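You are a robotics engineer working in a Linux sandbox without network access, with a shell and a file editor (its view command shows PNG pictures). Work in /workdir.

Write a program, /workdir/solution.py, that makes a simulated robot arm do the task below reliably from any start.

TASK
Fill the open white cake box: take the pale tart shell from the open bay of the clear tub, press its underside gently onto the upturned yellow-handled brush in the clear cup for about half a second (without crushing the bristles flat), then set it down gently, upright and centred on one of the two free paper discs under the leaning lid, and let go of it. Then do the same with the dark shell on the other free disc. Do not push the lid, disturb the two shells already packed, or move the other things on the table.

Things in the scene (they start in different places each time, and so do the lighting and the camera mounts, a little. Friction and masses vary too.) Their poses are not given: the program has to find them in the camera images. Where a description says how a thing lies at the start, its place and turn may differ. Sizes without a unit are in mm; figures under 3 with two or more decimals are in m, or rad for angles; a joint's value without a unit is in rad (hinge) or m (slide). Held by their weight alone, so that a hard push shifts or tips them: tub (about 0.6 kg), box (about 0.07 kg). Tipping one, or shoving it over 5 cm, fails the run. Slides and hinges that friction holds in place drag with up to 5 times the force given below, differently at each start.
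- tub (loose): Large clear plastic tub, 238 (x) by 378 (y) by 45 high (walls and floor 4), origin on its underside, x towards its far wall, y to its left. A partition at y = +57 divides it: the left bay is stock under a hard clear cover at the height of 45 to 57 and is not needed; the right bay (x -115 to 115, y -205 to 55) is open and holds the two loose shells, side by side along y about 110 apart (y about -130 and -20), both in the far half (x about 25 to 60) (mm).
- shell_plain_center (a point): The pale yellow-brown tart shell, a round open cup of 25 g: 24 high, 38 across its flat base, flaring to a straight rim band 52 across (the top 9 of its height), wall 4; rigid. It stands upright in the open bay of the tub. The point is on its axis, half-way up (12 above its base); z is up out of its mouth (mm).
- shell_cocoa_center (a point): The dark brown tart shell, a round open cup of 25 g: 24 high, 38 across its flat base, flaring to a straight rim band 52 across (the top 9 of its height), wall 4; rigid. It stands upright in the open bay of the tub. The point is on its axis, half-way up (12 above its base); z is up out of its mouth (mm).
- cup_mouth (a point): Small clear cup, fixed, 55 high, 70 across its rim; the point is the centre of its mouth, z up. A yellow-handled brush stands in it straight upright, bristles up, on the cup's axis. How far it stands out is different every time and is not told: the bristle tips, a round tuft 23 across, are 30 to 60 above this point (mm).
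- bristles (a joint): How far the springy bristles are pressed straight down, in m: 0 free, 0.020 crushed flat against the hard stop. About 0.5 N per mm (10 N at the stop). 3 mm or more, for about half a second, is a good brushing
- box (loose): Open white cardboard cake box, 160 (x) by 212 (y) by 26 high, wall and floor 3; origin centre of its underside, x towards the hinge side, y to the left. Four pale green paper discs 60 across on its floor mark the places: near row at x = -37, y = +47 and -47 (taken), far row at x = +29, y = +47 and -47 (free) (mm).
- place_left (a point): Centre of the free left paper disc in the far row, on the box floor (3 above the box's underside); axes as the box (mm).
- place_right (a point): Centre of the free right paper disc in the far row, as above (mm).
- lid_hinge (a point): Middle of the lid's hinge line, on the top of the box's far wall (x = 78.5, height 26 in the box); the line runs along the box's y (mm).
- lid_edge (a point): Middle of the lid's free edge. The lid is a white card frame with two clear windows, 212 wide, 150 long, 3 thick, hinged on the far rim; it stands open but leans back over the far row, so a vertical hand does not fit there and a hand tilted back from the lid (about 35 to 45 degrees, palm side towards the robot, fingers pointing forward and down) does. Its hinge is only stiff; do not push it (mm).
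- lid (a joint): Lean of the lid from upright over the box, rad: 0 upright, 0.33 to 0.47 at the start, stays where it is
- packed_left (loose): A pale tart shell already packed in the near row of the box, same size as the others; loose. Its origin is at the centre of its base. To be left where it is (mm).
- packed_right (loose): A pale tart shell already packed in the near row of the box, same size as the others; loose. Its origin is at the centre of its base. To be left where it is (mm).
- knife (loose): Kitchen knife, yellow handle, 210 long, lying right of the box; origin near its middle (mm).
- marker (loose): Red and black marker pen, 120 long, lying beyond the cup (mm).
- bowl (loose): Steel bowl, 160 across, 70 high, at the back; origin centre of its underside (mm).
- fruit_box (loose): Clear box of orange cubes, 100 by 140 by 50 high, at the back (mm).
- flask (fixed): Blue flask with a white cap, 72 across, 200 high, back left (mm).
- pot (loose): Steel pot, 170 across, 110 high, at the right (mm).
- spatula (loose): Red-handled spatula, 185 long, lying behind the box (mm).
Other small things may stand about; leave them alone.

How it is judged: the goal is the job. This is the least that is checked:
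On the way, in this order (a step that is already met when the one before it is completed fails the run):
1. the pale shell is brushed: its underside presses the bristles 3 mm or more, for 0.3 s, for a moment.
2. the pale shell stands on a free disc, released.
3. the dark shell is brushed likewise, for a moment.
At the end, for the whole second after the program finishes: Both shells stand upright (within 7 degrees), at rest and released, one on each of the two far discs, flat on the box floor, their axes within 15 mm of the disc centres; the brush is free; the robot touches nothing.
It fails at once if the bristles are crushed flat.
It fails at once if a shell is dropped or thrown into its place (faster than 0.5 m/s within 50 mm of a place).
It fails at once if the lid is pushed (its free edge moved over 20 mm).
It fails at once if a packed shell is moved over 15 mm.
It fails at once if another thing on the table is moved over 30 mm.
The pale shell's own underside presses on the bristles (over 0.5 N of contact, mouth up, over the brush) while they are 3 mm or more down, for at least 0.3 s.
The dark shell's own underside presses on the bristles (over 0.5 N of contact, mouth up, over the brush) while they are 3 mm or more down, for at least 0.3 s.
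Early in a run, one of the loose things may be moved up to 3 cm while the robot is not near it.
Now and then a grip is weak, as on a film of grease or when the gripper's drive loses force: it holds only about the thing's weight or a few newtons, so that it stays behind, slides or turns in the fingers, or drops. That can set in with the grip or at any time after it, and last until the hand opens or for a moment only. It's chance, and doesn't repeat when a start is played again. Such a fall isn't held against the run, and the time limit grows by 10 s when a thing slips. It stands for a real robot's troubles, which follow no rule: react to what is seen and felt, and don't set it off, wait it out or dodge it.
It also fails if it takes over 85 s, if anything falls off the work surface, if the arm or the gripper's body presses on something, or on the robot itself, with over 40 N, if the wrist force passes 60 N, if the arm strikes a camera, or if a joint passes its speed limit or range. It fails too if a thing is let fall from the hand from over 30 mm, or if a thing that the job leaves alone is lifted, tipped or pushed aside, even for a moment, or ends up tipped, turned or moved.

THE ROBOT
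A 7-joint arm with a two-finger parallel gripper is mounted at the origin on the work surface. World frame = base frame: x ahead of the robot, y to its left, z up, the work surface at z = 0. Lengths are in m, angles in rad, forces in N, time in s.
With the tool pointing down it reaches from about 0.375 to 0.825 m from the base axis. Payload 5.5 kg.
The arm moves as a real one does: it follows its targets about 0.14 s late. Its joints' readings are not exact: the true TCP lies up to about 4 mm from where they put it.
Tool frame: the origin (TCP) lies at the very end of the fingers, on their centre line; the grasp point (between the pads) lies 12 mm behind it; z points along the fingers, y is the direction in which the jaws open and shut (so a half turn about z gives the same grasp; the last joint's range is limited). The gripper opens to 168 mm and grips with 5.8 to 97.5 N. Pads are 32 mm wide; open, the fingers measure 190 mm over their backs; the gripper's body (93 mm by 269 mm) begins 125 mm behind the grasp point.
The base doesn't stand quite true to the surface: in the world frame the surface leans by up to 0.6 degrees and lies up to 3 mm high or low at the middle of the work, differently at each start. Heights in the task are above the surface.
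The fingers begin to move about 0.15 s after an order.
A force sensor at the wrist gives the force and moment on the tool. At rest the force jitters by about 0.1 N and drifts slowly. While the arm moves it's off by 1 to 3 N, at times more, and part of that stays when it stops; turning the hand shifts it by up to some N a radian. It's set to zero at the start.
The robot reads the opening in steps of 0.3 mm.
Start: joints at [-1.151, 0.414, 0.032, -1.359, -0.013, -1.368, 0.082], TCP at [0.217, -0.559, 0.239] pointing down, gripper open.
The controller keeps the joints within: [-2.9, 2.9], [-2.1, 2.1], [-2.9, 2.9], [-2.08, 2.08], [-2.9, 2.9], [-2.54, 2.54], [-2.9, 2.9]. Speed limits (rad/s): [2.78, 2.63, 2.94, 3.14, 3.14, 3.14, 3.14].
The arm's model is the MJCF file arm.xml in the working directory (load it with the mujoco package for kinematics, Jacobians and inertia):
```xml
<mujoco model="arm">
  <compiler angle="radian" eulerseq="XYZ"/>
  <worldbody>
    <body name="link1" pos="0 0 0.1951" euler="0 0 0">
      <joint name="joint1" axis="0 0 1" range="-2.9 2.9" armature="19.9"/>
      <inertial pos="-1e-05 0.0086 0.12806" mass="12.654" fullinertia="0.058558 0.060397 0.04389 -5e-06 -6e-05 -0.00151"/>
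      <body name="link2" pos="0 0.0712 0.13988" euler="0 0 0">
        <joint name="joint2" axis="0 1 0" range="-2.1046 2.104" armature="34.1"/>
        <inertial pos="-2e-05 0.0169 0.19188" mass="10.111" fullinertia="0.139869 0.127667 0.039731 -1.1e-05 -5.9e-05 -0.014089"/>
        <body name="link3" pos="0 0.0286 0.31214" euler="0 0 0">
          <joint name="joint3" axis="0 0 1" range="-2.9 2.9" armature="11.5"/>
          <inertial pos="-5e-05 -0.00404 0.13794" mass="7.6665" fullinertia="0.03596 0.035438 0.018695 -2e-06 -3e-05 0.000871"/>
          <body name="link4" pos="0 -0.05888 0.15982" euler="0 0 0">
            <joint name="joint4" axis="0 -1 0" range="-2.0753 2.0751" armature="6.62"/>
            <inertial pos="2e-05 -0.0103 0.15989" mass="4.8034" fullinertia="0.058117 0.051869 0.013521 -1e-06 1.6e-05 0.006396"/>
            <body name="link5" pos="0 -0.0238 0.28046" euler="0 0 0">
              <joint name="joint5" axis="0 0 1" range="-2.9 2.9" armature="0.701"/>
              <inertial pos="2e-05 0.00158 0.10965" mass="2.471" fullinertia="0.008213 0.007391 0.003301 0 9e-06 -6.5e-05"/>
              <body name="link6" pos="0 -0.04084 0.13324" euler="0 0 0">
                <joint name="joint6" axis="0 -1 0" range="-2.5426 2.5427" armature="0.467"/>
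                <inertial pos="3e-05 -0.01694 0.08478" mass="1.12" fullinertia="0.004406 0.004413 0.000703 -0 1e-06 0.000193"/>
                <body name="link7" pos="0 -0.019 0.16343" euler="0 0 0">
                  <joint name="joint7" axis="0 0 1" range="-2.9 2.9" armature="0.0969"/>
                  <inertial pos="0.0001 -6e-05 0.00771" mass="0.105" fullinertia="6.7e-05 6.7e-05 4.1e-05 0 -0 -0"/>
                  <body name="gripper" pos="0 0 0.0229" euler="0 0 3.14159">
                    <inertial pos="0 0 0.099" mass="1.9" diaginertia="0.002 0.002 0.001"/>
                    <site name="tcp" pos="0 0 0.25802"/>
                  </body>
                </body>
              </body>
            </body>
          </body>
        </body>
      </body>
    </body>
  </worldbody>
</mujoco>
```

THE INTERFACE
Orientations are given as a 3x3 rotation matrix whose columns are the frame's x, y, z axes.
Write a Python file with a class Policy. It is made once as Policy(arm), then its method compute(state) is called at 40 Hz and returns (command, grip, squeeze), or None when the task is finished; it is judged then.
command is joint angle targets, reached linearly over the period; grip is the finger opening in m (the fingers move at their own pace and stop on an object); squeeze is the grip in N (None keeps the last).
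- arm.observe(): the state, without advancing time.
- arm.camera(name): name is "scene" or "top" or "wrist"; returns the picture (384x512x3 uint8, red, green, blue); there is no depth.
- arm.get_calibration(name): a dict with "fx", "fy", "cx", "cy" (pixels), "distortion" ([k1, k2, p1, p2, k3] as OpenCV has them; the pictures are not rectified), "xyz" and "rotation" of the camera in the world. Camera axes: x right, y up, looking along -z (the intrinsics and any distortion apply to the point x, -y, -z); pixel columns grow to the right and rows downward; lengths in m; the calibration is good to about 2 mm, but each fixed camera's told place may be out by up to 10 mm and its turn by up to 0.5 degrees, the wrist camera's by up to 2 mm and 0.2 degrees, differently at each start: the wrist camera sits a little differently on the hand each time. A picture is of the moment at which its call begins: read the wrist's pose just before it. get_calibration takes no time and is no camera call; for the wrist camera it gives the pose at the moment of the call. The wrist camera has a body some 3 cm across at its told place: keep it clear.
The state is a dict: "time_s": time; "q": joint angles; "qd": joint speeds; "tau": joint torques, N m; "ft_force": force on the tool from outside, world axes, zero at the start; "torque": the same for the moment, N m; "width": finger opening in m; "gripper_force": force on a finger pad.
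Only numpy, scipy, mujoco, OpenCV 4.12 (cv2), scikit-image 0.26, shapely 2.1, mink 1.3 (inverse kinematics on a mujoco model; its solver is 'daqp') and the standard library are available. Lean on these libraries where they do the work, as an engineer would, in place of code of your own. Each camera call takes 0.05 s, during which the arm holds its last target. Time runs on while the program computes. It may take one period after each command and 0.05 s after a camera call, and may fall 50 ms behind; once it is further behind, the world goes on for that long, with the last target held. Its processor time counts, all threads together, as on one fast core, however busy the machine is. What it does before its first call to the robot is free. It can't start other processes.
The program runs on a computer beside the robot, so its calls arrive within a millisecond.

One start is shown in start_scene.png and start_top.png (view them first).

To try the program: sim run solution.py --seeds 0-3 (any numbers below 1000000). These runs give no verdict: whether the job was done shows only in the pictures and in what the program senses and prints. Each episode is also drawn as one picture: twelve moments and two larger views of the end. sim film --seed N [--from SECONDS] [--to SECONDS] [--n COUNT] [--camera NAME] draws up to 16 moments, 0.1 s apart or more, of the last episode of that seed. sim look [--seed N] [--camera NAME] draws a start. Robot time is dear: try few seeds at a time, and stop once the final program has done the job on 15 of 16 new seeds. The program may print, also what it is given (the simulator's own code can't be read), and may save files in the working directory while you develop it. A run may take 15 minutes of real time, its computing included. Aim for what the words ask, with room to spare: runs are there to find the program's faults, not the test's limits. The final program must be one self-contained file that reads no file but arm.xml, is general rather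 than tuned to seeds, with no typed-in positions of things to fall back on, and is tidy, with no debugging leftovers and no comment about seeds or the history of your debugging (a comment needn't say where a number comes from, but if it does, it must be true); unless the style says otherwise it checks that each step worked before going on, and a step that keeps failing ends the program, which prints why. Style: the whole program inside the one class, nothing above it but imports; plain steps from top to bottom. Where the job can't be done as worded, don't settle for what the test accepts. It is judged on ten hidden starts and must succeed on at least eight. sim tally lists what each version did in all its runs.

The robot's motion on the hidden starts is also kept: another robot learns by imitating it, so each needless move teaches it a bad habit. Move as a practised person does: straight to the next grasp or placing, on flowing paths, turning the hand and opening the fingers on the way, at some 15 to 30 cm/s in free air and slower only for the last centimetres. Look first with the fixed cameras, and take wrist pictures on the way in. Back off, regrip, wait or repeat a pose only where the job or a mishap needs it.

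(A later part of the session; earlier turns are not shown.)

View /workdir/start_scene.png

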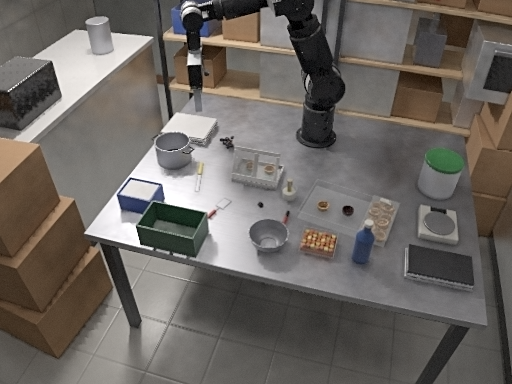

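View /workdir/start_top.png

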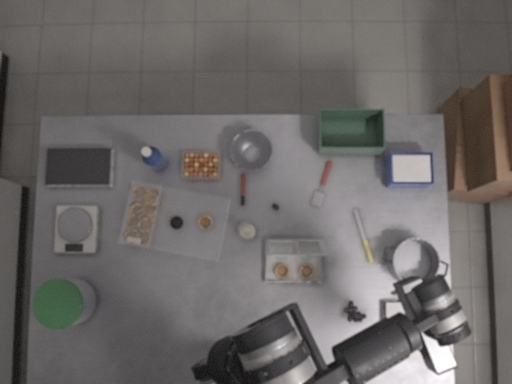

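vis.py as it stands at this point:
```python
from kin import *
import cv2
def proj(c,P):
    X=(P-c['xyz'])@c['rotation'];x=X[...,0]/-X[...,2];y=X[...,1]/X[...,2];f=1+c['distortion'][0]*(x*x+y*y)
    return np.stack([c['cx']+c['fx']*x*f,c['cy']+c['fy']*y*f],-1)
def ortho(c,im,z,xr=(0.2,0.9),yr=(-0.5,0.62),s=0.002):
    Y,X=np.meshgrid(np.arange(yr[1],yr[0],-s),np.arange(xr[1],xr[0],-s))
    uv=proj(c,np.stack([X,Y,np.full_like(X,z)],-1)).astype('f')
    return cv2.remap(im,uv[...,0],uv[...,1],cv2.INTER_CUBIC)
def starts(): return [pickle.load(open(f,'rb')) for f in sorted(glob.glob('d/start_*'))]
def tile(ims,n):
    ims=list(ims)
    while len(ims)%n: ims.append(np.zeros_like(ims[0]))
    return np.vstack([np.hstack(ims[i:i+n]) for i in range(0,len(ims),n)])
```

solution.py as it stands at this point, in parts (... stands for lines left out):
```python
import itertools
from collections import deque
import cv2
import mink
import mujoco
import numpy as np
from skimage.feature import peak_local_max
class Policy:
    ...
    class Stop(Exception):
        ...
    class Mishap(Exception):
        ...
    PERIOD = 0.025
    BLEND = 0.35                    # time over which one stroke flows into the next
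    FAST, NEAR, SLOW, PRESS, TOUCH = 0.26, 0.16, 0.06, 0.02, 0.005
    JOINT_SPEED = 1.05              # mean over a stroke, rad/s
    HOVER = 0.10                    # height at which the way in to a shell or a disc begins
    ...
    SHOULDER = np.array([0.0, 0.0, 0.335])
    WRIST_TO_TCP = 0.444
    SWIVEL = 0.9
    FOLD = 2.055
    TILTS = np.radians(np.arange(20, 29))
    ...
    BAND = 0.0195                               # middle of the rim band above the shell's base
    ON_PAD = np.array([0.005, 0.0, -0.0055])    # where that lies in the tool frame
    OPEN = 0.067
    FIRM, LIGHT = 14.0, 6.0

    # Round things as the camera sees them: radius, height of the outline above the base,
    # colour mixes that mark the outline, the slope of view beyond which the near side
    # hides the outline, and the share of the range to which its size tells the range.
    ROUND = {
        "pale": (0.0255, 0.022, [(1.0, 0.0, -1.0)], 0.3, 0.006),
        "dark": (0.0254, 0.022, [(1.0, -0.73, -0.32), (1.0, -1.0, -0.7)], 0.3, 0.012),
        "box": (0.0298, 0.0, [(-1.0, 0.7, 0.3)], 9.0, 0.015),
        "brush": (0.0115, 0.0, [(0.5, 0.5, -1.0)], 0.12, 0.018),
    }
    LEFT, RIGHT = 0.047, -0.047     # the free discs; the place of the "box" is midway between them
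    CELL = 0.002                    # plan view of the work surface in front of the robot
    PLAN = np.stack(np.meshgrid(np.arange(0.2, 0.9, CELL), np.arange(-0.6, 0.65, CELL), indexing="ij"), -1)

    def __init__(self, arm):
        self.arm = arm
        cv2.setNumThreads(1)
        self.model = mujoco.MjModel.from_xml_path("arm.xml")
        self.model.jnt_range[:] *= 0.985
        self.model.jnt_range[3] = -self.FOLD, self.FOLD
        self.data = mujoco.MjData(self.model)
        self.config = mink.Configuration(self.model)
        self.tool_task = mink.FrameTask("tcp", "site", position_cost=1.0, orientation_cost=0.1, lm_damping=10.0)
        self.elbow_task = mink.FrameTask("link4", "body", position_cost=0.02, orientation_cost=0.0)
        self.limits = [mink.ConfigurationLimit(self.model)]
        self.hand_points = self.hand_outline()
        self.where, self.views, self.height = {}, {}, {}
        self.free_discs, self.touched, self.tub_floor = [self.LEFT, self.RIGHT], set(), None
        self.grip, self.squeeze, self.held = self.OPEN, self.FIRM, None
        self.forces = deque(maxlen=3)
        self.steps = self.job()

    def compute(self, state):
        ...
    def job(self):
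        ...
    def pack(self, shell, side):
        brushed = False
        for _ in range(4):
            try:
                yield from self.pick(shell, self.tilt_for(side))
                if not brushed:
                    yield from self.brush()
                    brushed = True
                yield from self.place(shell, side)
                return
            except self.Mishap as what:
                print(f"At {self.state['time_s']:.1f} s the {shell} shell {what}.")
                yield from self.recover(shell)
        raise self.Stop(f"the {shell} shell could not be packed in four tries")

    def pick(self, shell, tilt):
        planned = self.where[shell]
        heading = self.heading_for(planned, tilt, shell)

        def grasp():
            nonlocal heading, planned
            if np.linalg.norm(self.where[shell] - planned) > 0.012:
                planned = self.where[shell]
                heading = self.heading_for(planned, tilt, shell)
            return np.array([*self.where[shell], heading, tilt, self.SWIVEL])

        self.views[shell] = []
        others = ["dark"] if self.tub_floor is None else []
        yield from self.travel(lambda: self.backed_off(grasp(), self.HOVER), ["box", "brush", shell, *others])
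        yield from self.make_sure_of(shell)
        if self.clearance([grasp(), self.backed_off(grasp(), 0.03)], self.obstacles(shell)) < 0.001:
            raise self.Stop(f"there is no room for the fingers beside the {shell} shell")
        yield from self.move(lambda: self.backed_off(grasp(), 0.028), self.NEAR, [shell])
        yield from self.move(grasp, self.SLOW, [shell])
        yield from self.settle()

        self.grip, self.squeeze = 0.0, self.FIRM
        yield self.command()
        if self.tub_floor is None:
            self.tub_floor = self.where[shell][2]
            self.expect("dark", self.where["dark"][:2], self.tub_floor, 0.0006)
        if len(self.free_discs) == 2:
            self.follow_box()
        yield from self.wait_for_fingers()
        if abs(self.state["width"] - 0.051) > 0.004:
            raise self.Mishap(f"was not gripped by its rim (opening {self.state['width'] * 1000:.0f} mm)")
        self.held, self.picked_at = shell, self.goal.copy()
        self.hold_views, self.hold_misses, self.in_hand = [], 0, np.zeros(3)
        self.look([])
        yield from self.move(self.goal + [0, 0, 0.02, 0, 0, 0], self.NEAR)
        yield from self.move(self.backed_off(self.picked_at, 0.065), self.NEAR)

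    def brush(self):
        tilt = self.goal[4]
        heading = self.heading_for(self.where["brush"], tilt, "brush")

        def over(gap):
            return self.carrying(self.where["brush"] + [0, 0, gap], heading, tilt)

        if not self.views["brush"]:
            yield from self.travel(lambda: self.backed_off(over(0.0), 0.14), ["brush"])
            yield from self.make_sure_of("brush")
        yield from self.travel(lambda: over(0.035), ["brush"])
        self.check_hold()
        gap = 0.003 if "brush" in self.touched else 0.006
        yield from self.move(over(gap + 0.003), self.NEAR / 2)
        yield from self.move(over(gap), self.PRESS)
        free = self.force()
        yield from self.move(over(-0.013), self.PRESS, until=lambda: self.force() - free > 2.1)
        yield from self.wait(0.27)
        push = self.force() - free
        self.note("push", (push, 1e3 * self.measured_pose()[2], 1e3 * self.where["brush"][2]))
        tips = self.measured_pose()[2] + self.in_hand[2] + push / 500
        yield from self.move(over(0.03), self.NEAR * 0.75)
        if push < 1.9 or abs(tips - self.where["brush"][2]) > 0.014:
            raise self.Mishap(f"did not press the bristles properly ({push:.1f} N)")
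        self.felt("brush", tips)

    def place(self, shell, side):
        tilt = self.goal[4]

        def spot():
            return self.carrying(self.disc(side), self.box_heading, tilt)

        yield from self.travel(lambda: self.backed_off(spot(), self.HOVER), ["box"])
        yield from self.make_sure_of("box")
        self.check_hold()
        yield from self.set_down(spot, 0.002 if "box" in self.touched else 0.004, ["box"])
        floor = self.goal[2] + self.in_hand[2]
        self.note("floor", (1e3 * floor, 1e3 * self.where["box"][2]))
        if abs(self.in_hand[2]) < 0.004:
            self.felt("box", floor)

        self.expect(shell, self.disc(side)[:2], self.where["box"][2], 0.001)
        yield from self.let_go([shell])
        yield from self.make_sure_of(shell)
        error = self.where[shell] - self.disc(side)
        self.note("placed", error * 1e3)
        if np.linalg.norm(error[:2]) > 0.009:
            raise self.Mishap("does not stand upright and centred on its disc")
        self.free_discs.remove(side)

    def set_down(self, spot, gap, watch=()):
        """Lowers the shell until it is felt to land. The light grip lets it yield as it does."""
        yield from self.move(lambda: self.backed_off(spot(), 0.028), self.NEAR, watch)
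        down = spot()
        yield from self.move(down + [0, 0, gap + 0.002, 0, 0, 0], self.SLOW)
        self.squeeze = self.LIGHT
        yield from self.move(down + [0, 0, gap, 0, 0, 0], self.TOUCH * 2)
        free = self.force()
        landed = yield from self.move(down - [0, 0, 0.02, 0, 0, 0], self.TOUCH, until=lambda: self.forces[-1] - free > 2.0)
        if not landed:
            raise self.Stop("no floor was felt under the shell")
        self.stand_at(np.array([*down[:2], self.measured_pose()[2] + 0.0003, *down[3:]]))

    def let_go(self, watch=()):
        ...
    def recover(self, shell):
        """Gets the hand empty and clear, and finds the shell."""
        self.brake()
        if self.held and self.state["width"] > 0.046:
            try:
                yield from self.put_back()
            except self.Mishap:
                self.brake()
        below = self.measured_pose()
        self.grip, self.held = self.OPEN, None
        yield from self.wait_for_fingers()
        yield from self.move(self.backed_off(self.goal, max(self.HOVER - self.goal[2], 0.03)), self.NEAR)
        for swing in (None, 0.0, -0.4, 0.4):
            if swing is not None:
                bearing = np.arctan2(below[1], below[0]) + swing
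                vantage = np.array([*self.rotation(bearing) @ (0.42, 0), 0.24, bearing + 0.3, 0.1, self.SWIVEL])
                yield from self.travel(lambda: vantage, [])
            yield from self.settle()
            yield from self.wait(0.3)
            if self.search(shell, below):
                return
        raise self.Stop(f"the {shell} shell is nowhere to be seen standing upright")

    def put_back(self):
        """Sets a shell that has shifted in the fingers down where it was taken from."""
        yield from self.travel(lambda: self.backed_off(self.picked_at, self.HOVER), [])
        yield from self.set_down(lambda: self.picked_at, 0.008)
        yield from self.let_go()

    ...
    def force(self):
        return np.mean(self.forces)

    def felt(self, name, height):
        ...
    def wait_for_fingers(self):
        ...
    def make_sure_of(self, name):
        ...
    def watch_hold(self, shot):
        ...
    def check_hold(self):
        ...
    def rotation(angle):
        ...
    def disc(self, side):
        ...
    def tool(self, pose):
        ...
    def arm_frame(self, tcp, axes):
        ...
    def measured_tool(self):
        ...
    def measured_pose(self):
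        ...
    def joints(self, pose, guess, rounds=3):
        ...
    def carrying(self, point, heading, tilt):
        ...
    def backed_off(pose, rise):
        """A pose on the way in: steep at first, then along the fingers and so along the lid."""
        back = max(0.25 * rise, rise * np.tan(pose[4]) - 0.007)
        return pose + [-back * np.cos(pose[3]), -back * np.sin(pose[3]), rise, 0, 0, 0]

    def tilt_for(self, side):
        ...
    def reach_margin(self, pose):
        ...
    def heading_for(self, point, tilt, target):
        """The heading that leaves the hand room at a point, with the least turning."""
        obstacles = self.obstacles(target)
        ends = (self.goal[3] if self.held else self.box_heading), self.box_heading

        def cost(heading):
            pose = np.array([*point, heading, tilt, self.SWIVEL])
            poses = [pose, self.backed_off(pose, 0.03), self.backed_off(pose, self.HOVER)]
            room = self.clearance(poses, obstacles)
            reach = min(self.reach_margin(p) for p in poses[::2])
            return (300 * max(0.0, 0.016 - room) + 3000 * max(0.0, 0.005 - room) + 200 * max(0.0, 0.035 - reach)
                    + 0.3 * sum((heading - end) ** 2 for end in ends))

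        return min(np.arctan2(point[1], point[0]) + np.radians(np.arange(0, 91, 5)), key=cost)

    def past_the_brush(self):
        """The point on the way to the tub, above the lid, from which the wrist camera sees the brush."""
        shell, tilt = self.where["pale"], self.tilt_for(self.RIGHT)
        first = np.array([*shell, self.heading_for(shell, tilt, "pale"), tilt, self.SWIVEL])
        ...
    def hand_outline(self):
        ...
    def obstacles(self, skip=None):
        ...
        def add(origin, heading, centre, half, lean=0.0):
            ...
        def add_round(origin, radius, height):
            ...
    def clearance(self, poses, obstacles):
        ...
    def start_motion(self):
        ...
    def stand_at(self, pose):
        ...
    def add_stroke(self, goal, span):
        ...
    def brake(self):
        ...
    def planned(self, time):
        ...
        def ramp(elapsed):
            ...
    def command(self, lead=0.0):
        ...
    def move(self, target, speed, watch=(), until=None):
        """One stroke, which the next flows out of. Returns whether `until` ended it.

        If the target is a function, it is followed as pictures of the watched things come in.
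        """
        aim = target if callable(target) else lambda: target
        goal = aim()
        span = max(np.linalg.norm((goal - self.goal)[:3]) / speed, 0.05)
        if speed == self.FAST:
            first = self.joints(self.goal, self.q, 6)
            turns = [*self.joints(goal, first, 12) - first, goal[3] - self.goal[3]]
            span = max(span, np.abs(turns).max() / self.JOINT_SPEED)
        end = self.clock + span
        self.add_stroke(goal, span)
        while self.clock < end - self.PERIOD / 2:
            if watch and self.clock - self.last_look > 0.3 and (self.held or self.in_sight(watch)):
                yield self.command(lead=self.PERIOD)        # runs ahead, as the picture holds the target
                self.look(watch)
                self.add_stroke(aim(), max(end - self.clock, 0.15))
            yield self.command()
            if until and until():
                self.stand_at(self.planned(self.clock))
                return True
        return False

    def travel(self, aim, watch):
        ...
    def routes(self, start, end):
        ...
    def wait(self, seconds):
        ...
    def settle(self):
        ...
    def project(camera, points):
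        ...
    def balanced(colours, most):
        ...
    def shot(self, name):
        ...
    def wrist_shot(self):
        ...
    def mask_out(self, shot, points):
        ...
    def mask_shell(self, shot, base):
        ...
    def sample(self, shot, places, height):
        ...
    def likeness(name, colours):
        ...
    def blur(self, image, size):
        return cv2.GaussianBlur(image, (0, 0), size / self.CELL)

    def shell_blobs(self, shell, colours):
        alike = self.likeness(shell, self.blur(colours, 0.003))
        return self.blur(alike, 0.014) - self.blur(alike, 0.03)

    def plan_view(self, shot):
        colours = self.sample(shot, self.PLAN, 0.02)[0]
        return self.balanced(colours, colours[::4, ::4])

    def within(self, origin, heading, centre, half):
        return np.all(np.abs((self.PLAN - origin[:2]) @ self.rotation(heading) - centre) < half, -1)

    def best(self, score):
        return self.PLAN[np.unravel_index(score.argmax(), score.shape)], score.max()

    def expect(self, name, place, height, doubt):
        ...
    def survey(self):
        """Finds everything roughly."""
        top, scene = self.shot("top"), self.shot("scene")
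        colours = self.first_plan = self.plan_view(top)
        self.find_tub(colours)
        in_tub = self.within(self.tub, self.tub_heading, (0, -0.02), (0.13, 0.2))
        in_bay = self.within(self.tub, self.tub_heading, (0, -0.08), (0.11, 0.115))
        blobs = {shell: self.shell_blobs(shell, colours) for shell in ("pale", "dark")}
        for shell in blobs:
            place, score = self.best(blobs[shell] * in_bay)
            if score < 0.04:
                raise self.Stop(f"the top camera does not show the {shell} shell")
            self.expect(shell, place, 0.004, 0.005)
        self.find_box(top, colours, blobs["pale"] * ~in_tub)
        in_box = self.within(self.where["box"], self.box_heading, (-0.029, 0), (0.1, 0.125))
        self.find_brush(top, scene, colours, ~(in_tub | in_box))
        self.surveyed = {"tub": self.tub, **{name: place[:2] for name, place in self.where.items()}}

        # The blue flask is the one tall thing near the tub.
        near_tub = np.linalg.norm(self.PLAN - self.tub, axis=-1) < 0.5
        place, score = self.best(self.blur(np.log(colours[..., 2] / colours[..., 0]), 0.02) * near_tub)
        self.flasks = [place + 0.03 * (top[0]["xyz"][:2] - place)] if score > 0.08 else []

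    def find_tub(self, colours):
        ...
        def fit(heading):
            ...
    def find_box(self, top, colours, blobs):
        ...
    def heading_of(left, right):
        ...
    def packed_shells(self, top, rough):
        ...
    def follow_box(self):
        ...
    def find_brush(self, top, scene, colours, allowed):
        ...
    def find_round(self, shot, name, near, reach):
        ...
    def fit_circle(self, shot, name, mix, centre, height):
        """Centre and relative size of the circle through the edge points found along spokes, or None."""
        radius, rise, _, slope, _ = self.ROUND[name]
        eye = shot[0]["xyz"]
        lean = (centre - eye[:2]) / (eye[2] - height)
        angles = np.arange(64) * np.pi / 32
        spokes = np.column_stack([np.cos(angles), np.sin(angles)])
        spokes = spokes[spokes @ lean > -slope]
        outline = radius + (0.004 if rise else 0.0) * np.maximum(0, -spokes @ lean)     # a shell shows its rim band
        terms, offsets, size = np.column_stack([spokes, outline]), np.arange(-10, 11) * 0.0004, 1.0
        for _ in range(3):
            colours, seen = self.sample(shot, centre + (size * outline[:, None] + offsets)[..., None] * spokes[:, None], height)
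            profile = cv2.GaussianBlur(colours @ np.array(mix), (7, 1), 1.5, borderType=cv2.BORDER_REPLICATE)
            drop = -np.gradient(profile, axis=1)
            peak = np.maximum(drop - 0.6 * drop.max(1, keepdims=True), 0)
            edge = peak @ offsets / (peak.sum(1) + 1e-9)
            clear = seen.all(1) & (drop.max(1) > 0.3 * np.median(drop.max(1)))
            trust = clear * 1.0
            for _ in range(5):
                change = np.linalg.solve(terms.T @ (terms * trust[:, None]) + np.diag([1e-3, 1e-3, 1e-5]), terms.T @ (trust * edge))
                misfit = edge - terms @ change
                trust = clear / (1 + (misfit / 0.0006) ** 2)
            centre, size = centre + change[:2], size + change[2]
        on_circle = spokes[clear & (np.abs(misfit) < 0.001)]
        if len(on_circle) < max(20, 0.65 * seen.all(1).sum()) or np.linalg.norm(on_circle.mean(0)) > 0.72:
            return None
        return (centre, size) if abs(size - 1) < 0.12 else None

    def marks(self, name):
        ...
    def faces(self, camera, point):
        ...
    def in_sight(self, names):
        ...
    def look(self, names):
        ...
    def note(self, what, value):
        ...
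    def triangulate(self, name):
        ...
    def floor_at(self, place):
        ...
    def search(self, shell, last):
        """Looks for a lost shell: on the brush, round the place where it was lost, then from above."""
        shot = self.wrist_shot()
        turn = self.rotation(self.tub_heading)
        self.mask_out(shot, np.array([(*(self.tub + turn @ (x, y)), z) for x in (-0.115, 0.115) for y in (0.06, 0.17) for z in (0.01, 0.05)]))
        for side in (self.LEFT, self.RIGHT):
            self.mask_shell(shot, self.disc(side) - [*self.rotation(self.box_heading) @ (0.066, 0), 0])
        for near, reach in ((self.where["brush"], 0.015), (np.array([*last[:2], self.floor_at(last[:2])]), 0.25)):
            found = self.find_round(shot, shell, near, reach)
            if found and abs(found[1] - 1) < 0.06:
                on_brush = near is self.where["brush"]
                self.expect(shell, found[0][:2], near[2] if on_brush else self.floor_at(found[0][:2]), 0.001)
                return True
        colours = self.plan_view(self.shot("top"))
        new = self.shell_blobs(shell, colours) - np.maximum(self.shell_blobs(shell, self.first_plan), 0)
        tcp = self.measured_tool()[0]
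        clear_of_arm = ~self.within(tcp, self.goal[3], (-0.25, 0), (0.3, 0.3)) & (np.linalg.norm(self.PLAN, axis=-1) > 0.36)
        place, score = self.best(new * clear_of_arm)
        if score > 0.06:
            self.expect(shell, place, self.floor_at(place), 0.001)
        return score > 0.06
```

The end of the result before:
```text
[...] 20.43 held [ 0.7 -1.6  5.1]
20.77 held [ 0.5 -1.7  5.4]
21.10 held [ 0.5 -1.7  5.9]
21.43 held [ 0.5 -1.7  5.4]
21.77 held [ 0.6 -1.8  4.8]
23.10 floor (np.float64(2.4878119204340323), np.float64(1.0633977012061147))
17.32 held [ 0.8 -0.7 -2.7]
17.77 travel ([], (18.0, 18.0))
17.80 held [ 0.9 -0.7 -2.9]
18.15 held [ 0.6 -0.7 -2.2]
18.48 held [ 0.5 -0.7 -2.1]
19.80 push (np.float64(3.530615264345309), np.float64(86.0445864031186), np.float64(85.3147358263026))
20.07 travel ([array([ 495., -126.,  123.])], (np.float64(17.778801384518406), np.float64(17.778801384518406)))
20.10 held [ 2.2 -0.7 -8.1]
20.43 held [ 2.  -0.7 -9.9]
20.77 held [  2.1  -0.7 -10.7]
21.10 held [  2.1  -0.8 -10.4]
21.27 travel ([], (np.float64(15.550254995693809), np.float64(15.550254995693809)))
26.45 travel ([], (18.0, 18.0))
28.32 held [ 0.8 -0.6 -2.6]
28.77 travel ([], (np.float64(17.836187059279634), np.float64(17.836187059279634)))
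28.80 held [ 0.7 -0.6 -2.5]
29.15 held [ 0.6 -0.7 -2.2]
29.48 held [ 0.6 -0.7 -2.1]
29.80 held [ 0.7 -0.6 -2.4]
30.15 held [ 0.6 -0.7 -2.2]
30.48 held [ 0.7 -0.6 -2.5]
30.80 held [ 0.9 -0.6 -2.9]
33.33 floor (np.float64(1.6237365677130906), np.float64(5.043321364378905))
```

```bash
cd /workdir && cp solution.py s1.py && cat > room.py <<'E'
from vis import *
import solution
class A:
    def __init__(s,D):s.D=D;s.st=dict(D['st'])
    def get_calibration(s,n):return s.D[n][0]
    def camera(s,n):return s.D[n][1]
    def observe(s):return s.st
g=np.random.default_rng(0)
R=np.arange(-90,121,10);out={'nudge':[],'tub':[],'path':[]}
for D in starts():
    p=solution.Policy(A(D));p.survey();p.start_motion();tilt=p.tilt_for(p.RIGHT);p.views['brush']=[1]
    print('tub',(p.tub*1e3).round(),np.degrees(p.tub_heading).round(),[((p.where[k][:2]-p.tub)@p.rotation(p.tub_heading)*1e3).round() for k in('pale','dark')],'bear',np.degrees(np.arctan2(*p.where['pale'][1::-1])).round(),'brush',(p.where['brush']*1e3).round(),'box',(p.where['box']*1e3).round())
    for kind in out:
      for sh in('pale','dark'):
        ob=p.obstacles(sh)
        for k in range(6):
            a=g.uniform(0,6.28)
            if kind=='nudge':P=p.where[sh]+[.03*np.cos(a),.03*np.sin(a),0]
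            elif kind=='tub':P=p.where[sh]+[*g.normal(0,.04,2),0]
            else:P=p.where['brush']+g.uniform(-1,1)*0+(p.where['box']-p.where['brush'])*g.uniform(-.3,.7)+[*g.normal(0,.04,2),0];P[2]=0
            if kind!='path':
                l=np.clip((P[:2]-p.tub)@p.rotation(p.tub_heading),(-.088,-.178),(.088,.028));P[:2]=p.tub+p.rotation(p.tub_heading)@l
            c,ax,h=ob;b=np.abs(np.einsum('kij,ki->kj',ax,P+[0,0,.015]-c))-h
            if np.linalg.norm(np.maximum(b,0),axis=1).min()<.025:continue
            row=[]
            for t in(tilt,0.):
              rr=[]
              for r in R:
                pose=np.array([*P,np.arctan2(P[1],P[0])+np.radians(r),t,.9]);rr.append(p.clearance([pose,p.backed_off(pose,.03),p.backed_off(pose,.1)],ob) if p.reach_margin(pose)>-.01 else -1)
              row.append(rr)
            out[kind].append(row)
for k,v in out.items():
    v=np.array(v);print(k,len(v),[(lo,hi,(v[:,0,(R>=lo)&(R<=hi)].max(1)>.001).mean().round(2)) for lo,hi in((0,90),(-30,90),(-50,90),(-90,120))],'tilt0',(v[:,1].max(1)>.001).mean().round(2))
E
python room.py
```

```text
tub [458. 317.] 2.0 [array([-42., -39.]), array([ 57., -25.])] bear 33.0 brush [426.   0. 100.] box [ 467. -263.    3.]
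tub [424. 310.] 19.0 [array([  0., -17.]), array([  58., -138.])] bear 34.0 brush [478.  18. 100.] box [ 497. -255.    3.]
tub [566. 261.] 8.0 [array([ 28., -22.]), array([ -42., -101.])] bear 22.0 brush [ 462. -100.  100.] box [ 545. -363.    3.]
tub [436. 341.] 2.0 [array([  50., -131.]), array([-16., -71.])] bear 23.0 brush [524. -16. 100.] box [ 478. -317.    3.]
tub [573. 263.] 10.0 [array([  45., -123.]), array([ -56., -105.])] bear 13.0 brush [446. -96. 100.] box [ 573. -335.    3.]
tub [373. 339.] 5.0 [array([ 58., -59.]), array([-55., -23.])] bear 33.0 brush [500.  -6. 100.] box [ 551. -305.    3.]
tub [501. 231.] -12.0 [array([  46., -124.]), array([-54., -76.])] bear 11.0 brush [498. -52. 100.] box [ 446. -238.    3.]
tub [392. 160.] -6.0 [array([  59., -113.]), array([ 45., -20.])] bear 5.0 brush [572. -40. 100.] box [ 562. -345.    3.]
tub [627. 229.] 3.0 [array([  33., -107.]), array([29., -5.])] bear 11.0 brush [454. -76. 100.] box [ 583. -296.    3.]
tub [442. 295.] 2.0 [array([  24., -124.]), array([-33., -32.])] bear 20.0 brush [ 486. -118.  100.] box [ 554. -366.    3.]
tub [397. 282.] 6.0 [array([ 25., -45.]), array([   3., -139.])] bear 29.0 brush [ 562. -146.  100.] box [ 502. -362.    3.]
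tub [463. 182.] -18.0 [array([-58., -25.]), array([  -4., -119.])] bear 24.0 brush [650.  90. 100.] box [ 499. -194.    3.]
tub [562. 209.] 1.0 [array([10., -7.]), array([ -54., -102.])] bear 19.0 brush [ 500. -120.  100.] box [ 515. -317.    3.]
tub [600. 250.] -1.0 [array([ 39., -50.]), array([-53., -55.])] bear 17.0 brush [498. -48. 100.] box [ 546. -377.    3.]
tub [479. 177.] -15.0 [array([-17., -55.]), array([57., -8.])] bear 16.0 brush [678.  84. 100.] box [ 501. -292.    3.]
tub [427. 311.] 5.0 [array([  36., -106.]), array([-57., -86.])] bear 24.0 brush [584. -10. 100.] box [ 613. -230.    3.]
tub [476. 291.] -15.0 [array([ 49., -42.]), array([-35., -93.])] bear 25.0 brush [612.  50. 100.] box [ 580. -164.    3.]
tub [555. 173.] -20.0 [array([  35., -124.]), array([ 20., -17.])] bear 5.0 brush [436. -94. 100.] box [ 533. -281.    3.]
tub [630. 287.] -21.0 [array([ 45., -48.]), array([ -33., -115.])] bear 19.0 brush [640. -68. 100.] box [ 524. -355.    3.]
tub [560. 206.] -25.0 [array([ 50., -56.]), array([-46., -92.])] bear 13.0 brush [470. -72. 100.] box [ 547. -249.    3.]
tub [604. 252.] -20.0 [array([ 18., -96.]), array([-29., -19.])] bear 15.0 brush [474.  -6. 100.] box [ 594. -164.    3.]
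tub [501. 288.] 22.0 [array([ 38., -35.]), array([  -5., -143.])] bear 26.0 brush [ 576. -126.  100.] box [ 473. -277.    3.]
tub [485. 202.] -23.0 [array([  31., -143.]), array([ 16., -30.])] bear 7.0 brush [596. -62. 100.] box [ 521. -310.    3.]
tub [597. 198.] -7.0 [array([  14., -127.]), array([ 36., -35.])] bear 7.0 brush [ 474. -108.  100.] box [ 458. -298.    3.]
tub [522. 290.] 6.0 [array([  11., -111.]), array([-34., -34.])] bear 18.0 brush [500. -90. 100.] box [ 421. -314.    3.]
tub [428. 199.] -22.0 [array([-49.,  -6.]), array([  49., -100.])] bear 29.0 brush [628. -72. 100.] box [ 396. -330.    3.]
tub [659. 217.] -20.0 [array([ 25., -48.]), array([ -56., -105.])] bear 14.0 brush [492. -78. 100.] box [ 493. -281.    3.]
tub [513. 188.] -27.0 [array([-45., -98.]), array([ 55., -17.])] bear 16.0 brush [ 592. -124.  100.] box [ 514. -348.    3.]
nudge 336 [(0, 90, np.float64(0.91)), (-30, 90, np.float64(0.93)), (-50, 90, np.float64(0.96)), (-90, 120, np.float64(0.98))] tilt0 1.0
tub 315 [(0, 90, np.float64(0.85)), (-30, 90, np.float64(0.88)), (-50, 90, np.float64(0.89)), (-90, 120, np.float64(0.95))] tilt0 0.99
path 145 [(0, 90, np.float64(0.72)), (-30, 90, np.float64(0.78)), (-50, 90, np.float64(0.85)), (-90, 120, np.float64(0.93))] tilt0 0.92
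```

```bash
cd /workdir && python - <<'E'
import pickle,glob,numpy as np,os
np.set_printoptions(precision=3,suppress=True)
for f in sorted(glob.glob('d/log_*'),key=os.path.getmtime):
    L=pickle.load(open(f,'rb'))
    for t,w,v in L.get('ev',[]):
        if w=='floor':print(f[6:11],[(n[2],round(float(n[3][1]),3)) for n in L['notes'] if t<n[0]<t+1.3 and n[2] in('pale','dark')])
print(L['pics'][3][2])
E
```

```text
25896 [('pale', 0.997), ('pale', 1.001)]
25896 [('dark', 0.98)]
91492 [('pale', 1.006), ('pale', 0.999)]
91492 [('dark', 0.977), ('dark', 1.017)]
35914 [('pale', 1.002), ('pale', 1.0)]
35914 [('dark', 0.994), ('dark', 1.003)]
17012 [('pale', 1.002), ('pale', 1.003)]
17012 [('dark', 0.999), ('dark', 1.001)]
82924 [('pale', 1.012), ('pale', 1.005)]
82924 [('dark', 1.002), ('dark', 1.001)]
80792 [('pale', 0.999), ('pale', 1.002)]
80792 [('dark', 0.997), ('dark', 1.003)]
74340 [('pale', 0.999), ('pale', 1.003)]
74340 [('dark', 1.0), ('dark', 1.004)]
79089 [('pale', 1.003), ('pale', 1.005)]
79089 [('dark', 1.006), ('dark', 1.003)]
84454 [('pale', 1.005), ('pale', 1.004)]
84454 [('dark', 0.991), ('dark', 0.993)]
60213 [('pale', 1.006), ('pale', 1.007)]
80182 [('pale', 1.002), ('pale', 1.002)]
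80182 [('dark', 0.995), ('dark', 0.997)]
24801 [('pale', 1.0), ('pale', 0.998)]
51697 [('pale', 1.03), ('pale', 1.025)]
51697 [('dark', 1.01), ('dark', 1.013)]
56825 [('pale', 1.001), ('pale', 1.002)]
56825 [('dark', 0.997), ('dark', 0.997)]
88011 [('pale', 1.0), ('pale', 1.005)]
88011 [('dark', 1.001), ('dark', 1.005)]
17108 [('pale', 0.996), ('pale', 0.997)]
17108 [('dark', 0.99), ('dark', 0.992)]
41704 [('pale', 0.991), ('pale', 0.996)]
41704 [('dark', 1.002), ('dark', 1.001)]
{'fx': 289.3161057148655, 'fy': 289.3161057148655, 'cx': 253.74774272271495, 'cy': 191.5660863165445, 'distortion': array([-0.065,  0.   ,  0.   ,  0.   ,  0.   ]), 'xyz': array([ 0.287, -0.527,  0.473]), 'rotation': array([[-0.774,  0.624,  0.111],
       [-0.634, -0.762, -0.135],
       [ 0.   , -0.175,  0.985]])}
```

```bash
cd /workdir && python - <<'E'
s=open('solution.py').read()
def rep(a,b):
    global s
    assert s.count(a)==1,(s.count(a),a)
    s=s.replace(a,b)
rep('"box": (0.0298,','"box": (0.03,')
rep('deque(maxlen=3)','deque(maxlen=10)')
rep('''                yield from self.recover(shell)
        raise self.Stop(f"the {shell} shell could not be packed in four tries")
''','''                yield from self.recover(shell)
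                if brushed and self.stands_on_disc(shell, side):
                    break
        else:
            raise self.Stop(f"the {shell} shell could not be packed in five tries")
        self.free_discs.remove(side)
''')
rep('for _ in range(4):\n            try:','for _ in range(5):\n            try:')
rep('''                yield from self.place(shell, side)
                return
''','''                yield from self.place(shell, side)
                break
''')
rep('''            raise self.Stop(f"there is no room for the fingers beside the {shell} shell")
''','''            if tilt == 0:
                raise self.Stop(f"there is no room for the fingers beside the {shell} shell")
            yield from self.pick(shell, 0.0)
            raise self.Mishap("stood too cramped for a tilted hand and is moved into the open")
''')
rep('''        self.felt("brush", tips)
''','''        if "brush" not in self.touched:
            self.felt("brush", tips)
''')
rep('0.002 if "box" in self.touched else 0.004','0.003 if "box" in self.touched else 0.004')
rep('''        floor = self.goal[2] + self.in_hand[2]
''','''        floor = self.measured_pose()[2] + self.in_hand[2]
''')
rep('if abs(self.in_hand[2]) < 0.004:','if abs(self.in_hand[2]) < 0.004 and abs(floor - self.where["box"][2]) < 0.005:')
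rep('''        error = self.where[shell] - self.disc(side)
        self.note("placed", error * 1e3)
        if np.linalg.norm(error[:2]) > 0.009:
            raise self.Mishap("does not stand upright and centred on its disc")
        self.free_discs.remove(side)
''','''        self.note("placed", (self.where[shell] - self.disc(side)) * 1e3)
        if not self.stands_on_disc(shell, side):
            raise self.Mishap("does not stand upright and centred on its disc")
''')
rep('''        yield from self.move(down + [0, 0, gap + 0.002, 0, 0, 0], self.SLOW)
        self.squeeze = self.LIGHT
''','''        self.squeeze = self.LIGHT
        yield from self.move(down + [0, 0, gap + 0.002, 0, 0, 0], self.SLOW)
''')
rep('''        landed = yield from self.move(down - [0, 0, 0.02, 0, 0, 0], self.TOUCH, until=lambda: self.forces[-1] - free > 2.0)
        if not landed:
            raise self.Stop("no floor was felt under the shell")
        self.stand_at(np.array([*down[:2], self.measured_pose()[2] + 0.0003, *down[3:]]))
''','''
        def landed():
            forces = np.array(self.forces)
            return forces[-1] - free > 2.0 or forces[-2:].mean() - np.median(forces[:-2]) > 0.8

        if not (yield from self.move(down - [0, 0, 0.02, 0, 0, 0], self.TOUCH, until=landed)):
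            raise self.Stop("no floor was felt under the shell")
        self.stand_at(np.array([*down[:2], self.measured_pose()[2] + 0.0007, *down[3:]]))
''')
rep('''        for swing in (None, 0.0, -0.4, 0.4):
            if swing is not None:
                bearing = np.arctan2(below[1], below[0]) + swing
                vantage = np.array([*self.rotation(bearing) @ (0.42, 0), 0.24, bearing + 0.3, 0.1, self.SWIVEL])
''','''        for swing in (None, 0.0, -0.3, 0.3):
            if swing is not None:
                bearing, radius = np.arctan2(below[1], below[0]) + swing, max(np.hypot(*below[:2]) - 0.12, 0.38)
                vantage = np.array([*self.rotation(bearing) @ (radius, 0), 0.24, bearing + 0.3, 0.1, self.SWIVEL])
''')
rep('''        """Sets a shell that has shifted in the fingers down where it was taken from."""
        yield from self.travel(lambda: self.backed_off(self.picked_at, self.HOVER), [])
        yield from self.set_down(lambda: self.picked_at, 0.008)
        yield from self.let_go()
''','''        """Sets the held shell down in the open part of the tub's bay, to be taken afresh."""
        other = self.where["dark" if self.held == "pale" else "pale"]
        spots = [self.tub + self.rotation(self.tub_heading) @ (x, y) for x in (-0.03, 0.03) for y in (-0.11, -0.07, -0.03)]
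        place = max(spots, key=lambda spot: min(np.linalg.norm(spot - other[:2]), 0.1) - 0.1 * np.linalg.norm(spot - self.goal[:2]))
        point, tilt = np.array([*place, self.tub_floor]), self.goal[4]
        down = self.carrying(point, self.heading_for(point, tilt, None), tilt)
        yield from self.travel(lambda: self.backed_off(down, self.HOVER), [])
        yield from self.set_down(lambda: down, 0.008)
        yield from self.let_go()
''')
rep('''        return np.mean(self.forces)
''','''        return np.mean(list(self.forces)[-3:])

    def stands_on_disc(self, shell, side):
        """A shell that lies upside down has its outline lower, and so looks smaller."""
        views = self.views[shell]
        return views and views[-1][2] > 0.965 and np.linalg.norm((self.where[shell] - self.disc(side))[:2]) < 0.009
''')
rep('''        return min(np.arctan2(point[1], point[0]) + np.radians(np.arange(0, 91, 5)), key=cost)''',
'''        turns = np.arange(0, 91, 5) if tilt else np.arange(-70, 111, 5)
        return min(np.arctan2(point[1], point[0]) + np.radians(turns), key=cost)''')
rep('self.held, self.picked_at = shell, self.goal.copy()','self.held, start = shell, self.goal.copy()')
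rep('self.backed_off(self.picked_at, 0.065)','self.backed_off(start, 0.065)')
rep('back = max(0.25 * rise, rise * np.tan(pose[4]) - 0.007)','slope = np.tan(pose[4])\n        back = max(min(0.25, slope) * rise, slope * rise - 0.007)')
rep('colours = self.first_plan = self.plan_view(top)','colours = self.sample(top, self.PLAN, 0.02)[0]\n        colours = self.balanced(colours, colours[::4, ::4])')
rep('''    def plan_view(self, shot):
        colours = self.sample(shot, self.PLAN, 0.02)[0]
        return self.balanced(colours, colours[::4, ::4])

''','')
i=s.index('        colours = self.plan_view(self.shot("top"))')
s=s[:i]+'        return False\n'
rep('on the brush, round the place where it was lost, then from above','on the brush, then round the place where it was lost')
rep('''self.floor_at(found[0][:2]), 0.001)
                return True''','''self.floor_at(found[0][:2]), 0.001)
                self.look([shell])
                return True''')
open('solution.py','w').write(s)
E
sed -n '/def search/,$p' solution.py; cat kin.py | head -30; python mock.py | cut -c1-170
```

```text
    def search(self, shell, last):
        """Looks for a lost shell: on the brush, then round the place where it was lost."""
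        shot = self.wrist_shot()
        turn = self.rotation(self.tub_heading)
        self.mask_out(shot, np.array([(*(self.tub + turn @ (x, y)), z) for x in (-0.115, 0.115) for y in (0.06, 0.17) for z in (0.01, 0.05)]))
        for side in (self.LEFT, self.RIGHT):
            self.mask_shell(shot, self.disc(side) - [*self.rotation(self.box_heading) @ (0.066, 0), 0])
        for near, reach in ((self.where["brush"], 0.015), (np.array([*last[:2], self.floor_at(last[:2])]), 0.25)):
            found = self.find_round(shot, shell, near, reach)
            if found and abs(found[1] - 1) < 0.06:
                on_brush = near is self.where["brush"]
                self.expect(shell, found[0][:2], near[2] if on_brush else self.floor_at(found[0][:2]), 0.001)
                self.look([shell])
                return True
        return False
import mujoco, numpy as np, pickle, glob
np.set_printoptions(precision=4,suppress=True,linewidth=150)
m=mujoco.MjModel.from_xml_path('arm.xml'); d=mujoco.MjData(m)
def fk(q):
    d.qpos[:]=q; mujoco.mj_kinematics(m,d); return d.site_xpos[0].copy(), d.site_xmat[0].reshape(3,3).copy()
if __name__=='__main__':
    D=pickle.load(open(glob.glob('d/start_0*')[0],'rb'))
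    p,R=fk(D['st']['q']);print(p,R,sep='\n')
    c=D['wrist'][0];print(R.T@(c['xyz']-p));print(R.T@c['rotation'])
    print(d.xpos)
0 T17.5 [28, 83] v 1.79 j1 t1.0 err 0.1mm 0.1deg low 0.0 q4 -2.038 q6 -1.15 q7 -2.36 clr 9@10.2 cpu 0.40 0.060 []:18 []:18 [153]:18 []:16 []:18 []:18 At 12.5 s the pale s
Stopped at 17.5 s: the pale shell is nowhere to be seen standing upright.

1 T17.8 [28, 69] v 1.67 j1 t1.0 err 0.6mm 1.3deg low 0.1 q4 -2.055 q6 -1.15 q7 -2.09 clr 9@10.4 cpu 0.34 0.069 []:18 []:18 [153]:18 []:16 []:18 []:18 At 12.7 s the pale s
Stopped at 17.8 s: the pale shell is nowhere to be seen standing upright.

2 T18.1 [28, 22] v 1.59 j1 t0.9 err 0.1mm 0.1deg low 0.0 q4 -1.982 q6 -0.79 q7 -2.06 clr 9@10.4 cpu 0.36 0.046 []:18 []:18 []:18 []:16 []:18 []:18 At 12.7 s the pale shel
Stopped at 18.1 s: the pale shell is nowhere to be seen standing upright.

3 T17.7 [28, 68] v 1.64 j1 t1.0 err 0.1mm 0.1deg low 0.0 q4 -2.030 q6 -1.23 q7 -2.19 clr 9@10.1 cpu 0.27 0.062 []:18 []:18 [153]:18 []:16 []:18 []:18 At 12.4 s the pale s
Stopped at 17.7 s: the pale shell is nowhere to be seen standing upright.

4 T17.9 [28, 13] v 1.65 j1 t0.9 err 0.1mm 0.1deg low 0.0 q4 -1.955 q6 -0.78 q7 -2.16 clr 9@10.0 cpu 0.37 0.063 []:18 []:18 []:18 []:16 []:18 []:18 At 12.3 s the pale shel
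Stopped at 17.9 s: the pale shell is nowhere to be seen standing upright.

5 T17.9 [28, 68] v 1.65 j1 t1.0 err 0.1mm 0.1deg low 0.0 q4 -1.969 q6 -1.12 q7 -2.09 clr 9@10.3 cpu 0.36 0.073 []:18 []:18 [118]:18 []:16 []:18 []:18 At 12.6 s the pale s
Stopped at 17.9 s: the pale shell is nowhere to be seen standing upright.

6 T16.9 [28, 46] v 1.57 j1 t1.0 err 0.1mm 0.1deg low 0.0 q4 -1.966 q6 -1.16 q7 -2.07 clr 9@9.6 cpu 0.38 0.055 []:18 [137]:18 [200, 200]:18 []:16 []:18 []:18 At 11.9 s the
Stopped at 16.9 s: the pale shell is nowhere to be seen standing upright.

7 T13.7 [28, 65, 28, 0] v 1.61 j1 t1.0 err 0.1mm 0.1deg low 0.0 q4 -1.936 q6 -1.15 q7 -2.55 clr 9@9.7 cpu 0.33 0.069 []:18 [137]:18 [118]:18 []:16 []:3 At 11.9 s the pale
Stopped at 13.7 s: there is no room for the fingers beside the pale shell.

8 T17.5 [28, 11] v 1.63 j1 t0.9 err 0.1mm 0.1deg low 0.0 q4 -1.947 q6 -0.78 q7 -2.16 clr 9@9.8 cpu 0.35 0.066 []:18 []:18 []:18 []:16 []:18 []:18 At 12.1 s the pale shell
Stopped at 17.5 s: the pale shell is nowhere to be seen standing upright.

9 T17.4 [28, 65] v 1.62 j1 t0.9 err 0.1mm 0.1deg low 0.0 q4 -1.929 q6 -1.13 q7 -2.26 clr 9@9.7 cpu 0.38 0.069 []:18 []:18 []:18 []:16 []:18 []:18 At 11.9 s the pale shell
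Stopped at 17.4 s: the pale shell is nowhere to be seen standing upright.

10 T18.4 [28, 74] v 1.62 j1 t0.9 err 0.1mm 0.1deg low 0.1 q4 -1.972 q6 -1.23 q7 -2.29 clr 9@10.6 cpu 0.37 0.066 []:18 []:18 [118]:18 []:16 []:18 []:18 At 12.9 s the pale 
Stopped at 18.4 s: the pale shell is nowhere to be seen standing upright.

11 T17.7 [28, 114] v 1.69 j1 t1.1 err 0.6mm 1.5deg low 0.1 q4 -2.055 q6 -0.92 q7 -2.80 clr 9@10.6 cpu 0.36 0.061 []:18 []:18 [153]:18 []:16 []:18 []:18 At 12.8 s the pale
Stopped at 17.7 s: the pale shell is nowhere to be seen standing upright.

12 T17.5 [28, 19] v 1.61 j1 t0.9 err 0.1mm 0.1deg low 0.0 q4 -1.989 q6 -0.81 q7 -1.75 clr 9@10.0 cpu 0.37 0.064 []:18 []:18 [153]:18 []:16 []:18 []:18 At 12.3 s the pale 
Stopped at 17.5 s: the pale shell is nowhere to be seen standing upright.

13 T18.4 [28, 17] v 1.49 j1 t1.0 err 0.0mm 0.1deg low 0.0 q4 -1.967 q6 -0.78 q7 -1.98 clr 9@10.4 cpu 0.33 0.068 []:18 []:18 [118]:18 []:16 []:18 []:18 At 12.7 s the pale 
Stopped at 18.4 s: the pale shell is nowhere to be seen standing upright.

14 T18.0 [28, 66] v 1.71 j1 t1.1 err 0.1mm 0.1deg low 0.1 q4 -2.041 q6 -0.91 q7 -2.40 clr 9@10.6 cpu 0.35 0.060 []:18 []:18 [118]:18 []:16 []:18 []:18 At 12.9 s the pale 
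Stopped at 18.0 s: the pale shell is nowhere to be seen standing upright.

15 T17.5 [28, 64] v 1.64 j1 t1.0 err 0.1mm 0.1deg low 0.0 q4 -1.934 q6 -1.08 q7 -2.17 clr 9@9.9 cpu 0.33 0.048 []:18 []:18 [118]:18 []:16 []:18 []:18 At 12.1 s the pale s
Stopped at 17.5 s: the pale shell is nowhere to be seen standing upright.

16 T17.3 [28, 45] v 1.70 j1 t1.1 err 0.1mm 0.1deg low 0.0 q4 -1.955 q6 -0.82 q7 -1.76 clr 9@10.0 cpu 0.29 0.055 []:18 []:18 [118]:18 []:16 []:18 []:18 At 12.2 s the pale 
Stopped at 17.3 s: the pale shell is nowhere to be seen standing upright.

17 T16.2 [28, 30] v 1.68 j1 t0.9 err 0.1mm 0.1deg low 0.1 q4 -1.965 q6 -1.11 q7 -2.25 clr 9@8.7 cpu 0.35 0.064 []:18 []:18 []:18 []:16 []:18 []:18 At 11.0 s the pale shel
Stopped at 16.2 s: the pale shell is nowhere to be seen standing upright.

18 T18.3 [28, 19] v 1.39 j1 t0.9 err 0.0mm 0.1deg low 0.0 q4 -1.944 q6 -0.77 q7 -1.76 clr 9@10.7 cpu 0.40 0.070 []:18 []:18 [118]:18 []:16 []:18 []:18 At 12.9 s the pale 
Stopped at 18.3 s: the pale shell is nowhere to be seen standing upright.

19 T17.2 [28, 13] v 1.58 j1 t0.9 err 0.1mm 0.1deg low 0.0 q4 -1.988 q6 -0.81 q7 -2.06 clr 9@9.6 cpu 0.34 0.062 []:18 []:18 [153]:18 []:16 []:18 []:18 At 11.9 s the pale s
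Stopped at 17.2 s: the pale shell is nowhere to be seen standing upright.

20 T16.7 [28, 15] v 1.61 j1 t1.0 err 0.1mm 0.1deg low 0.0 q4 -1.966 q6 -0.80 q7 -2.06 clr 9@9.2 cpu 0.38 0.056 []:18 []:18 []:18 []:16 []:18 []:18 At 11.5 s the pale shel
Stopped at 16.7 s: the pale shell is nowhere to be seen standing upright.

21 T18.5 [28, 26] v 1.64 j1 t0.9 err 0.1mm 0.1deg low 0.0 q4 -1.935 q6 -0.81 q7 -1.96 clr 9@11.1 cpu 0.35 0.059 []:18 []:18 [200, 200]:18 []:16 []:18 []:18 At 13.4 s the 
Stopped at 18.5 s: the pale shell is nowhere to be seen standing upright.

22 T17.1 [28, 62] v 1.61 j1 t1.0 err 0.1mm 0.1deg low 0.0 q4 -1.996 q6 -0.97 q7 -2.45 clr 9@9.7 cpu 0.37 0.072 []:18 []:18 [118]:18 []:16 []:18 []:18 At 11.9 s the pale s
Stopped at 17.1 s: the pale shell is nowhere to be seen standing upright.

23 T16.8 [28, 7] v 1.54 j1 t0.9 err 0.1mm 0.1deg low 0.0 q4 -2.010 q6 -0.80 q7 -1.96 clr 9@9.5 cpu 0.35 0.071 []:18 []:18 [193]:18 []:16 []:18 []:18 At 11.8 s the pale sh
Stopped at 16.8 s: the pale shell is nowhere to be seen standing upright.

24 T17.4 [28, 38] v 1.62 j1 t0.9 err 1.1mm 2.5deg low 0.0 q4 -2.055 q6 -1.06 q7 -2.05 clr 9@10.1 cpu 0.39 0.055 []:18 []:18 [153]:18 []:16 []:18 []:18 At 12.4 s the pale 
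Stopped at 17.4 s: the pale shell is nowhere to be seen standing upright.

25 T18.6 [28, 89] v 1.61 j1 t1.0 err 0.1mm 0.1deg low 0.0 q4 -2.022 q6 -1.23 q7 -2.57 clr 9@11.3 cpu 0.35 0.065 []:18 []:18 [193]:18 []:16 []:18 []:18 At 13.5 s the pale 
Stopped at 18.6 s: the pale shell is nowhere to be seen standing upright.

26 T17.6 [28, 14] v 1.50 j1 t0.9 err 0.0mm 0.1deg low 0.0 q4 -2.009 q6 -0.77 q7 -1.99 clr 9@10.1 cpu 0.35 0.051 []:18 []:18 [153]:18 []:16 []:18 []:18 At 12.4 s the pale 
Stopped at 17.6 s: the pale shell is nowhere to be seen standing upright.

27 T17.6 [28, 71] v 1.61 j1 t0.9 err 0.1mm 0.1deg low 0.1 q4 -1.978 q6 -1.01 q7 -2.49 clr 9@10.0 cpu 0.32 0.060 []:18 []:18 [118]:18 []:16 []:18 []:18 At 12.3 s the pale 
Stopped at 17.6 s: the pale shell is nowhere to be seen standing upright.
```

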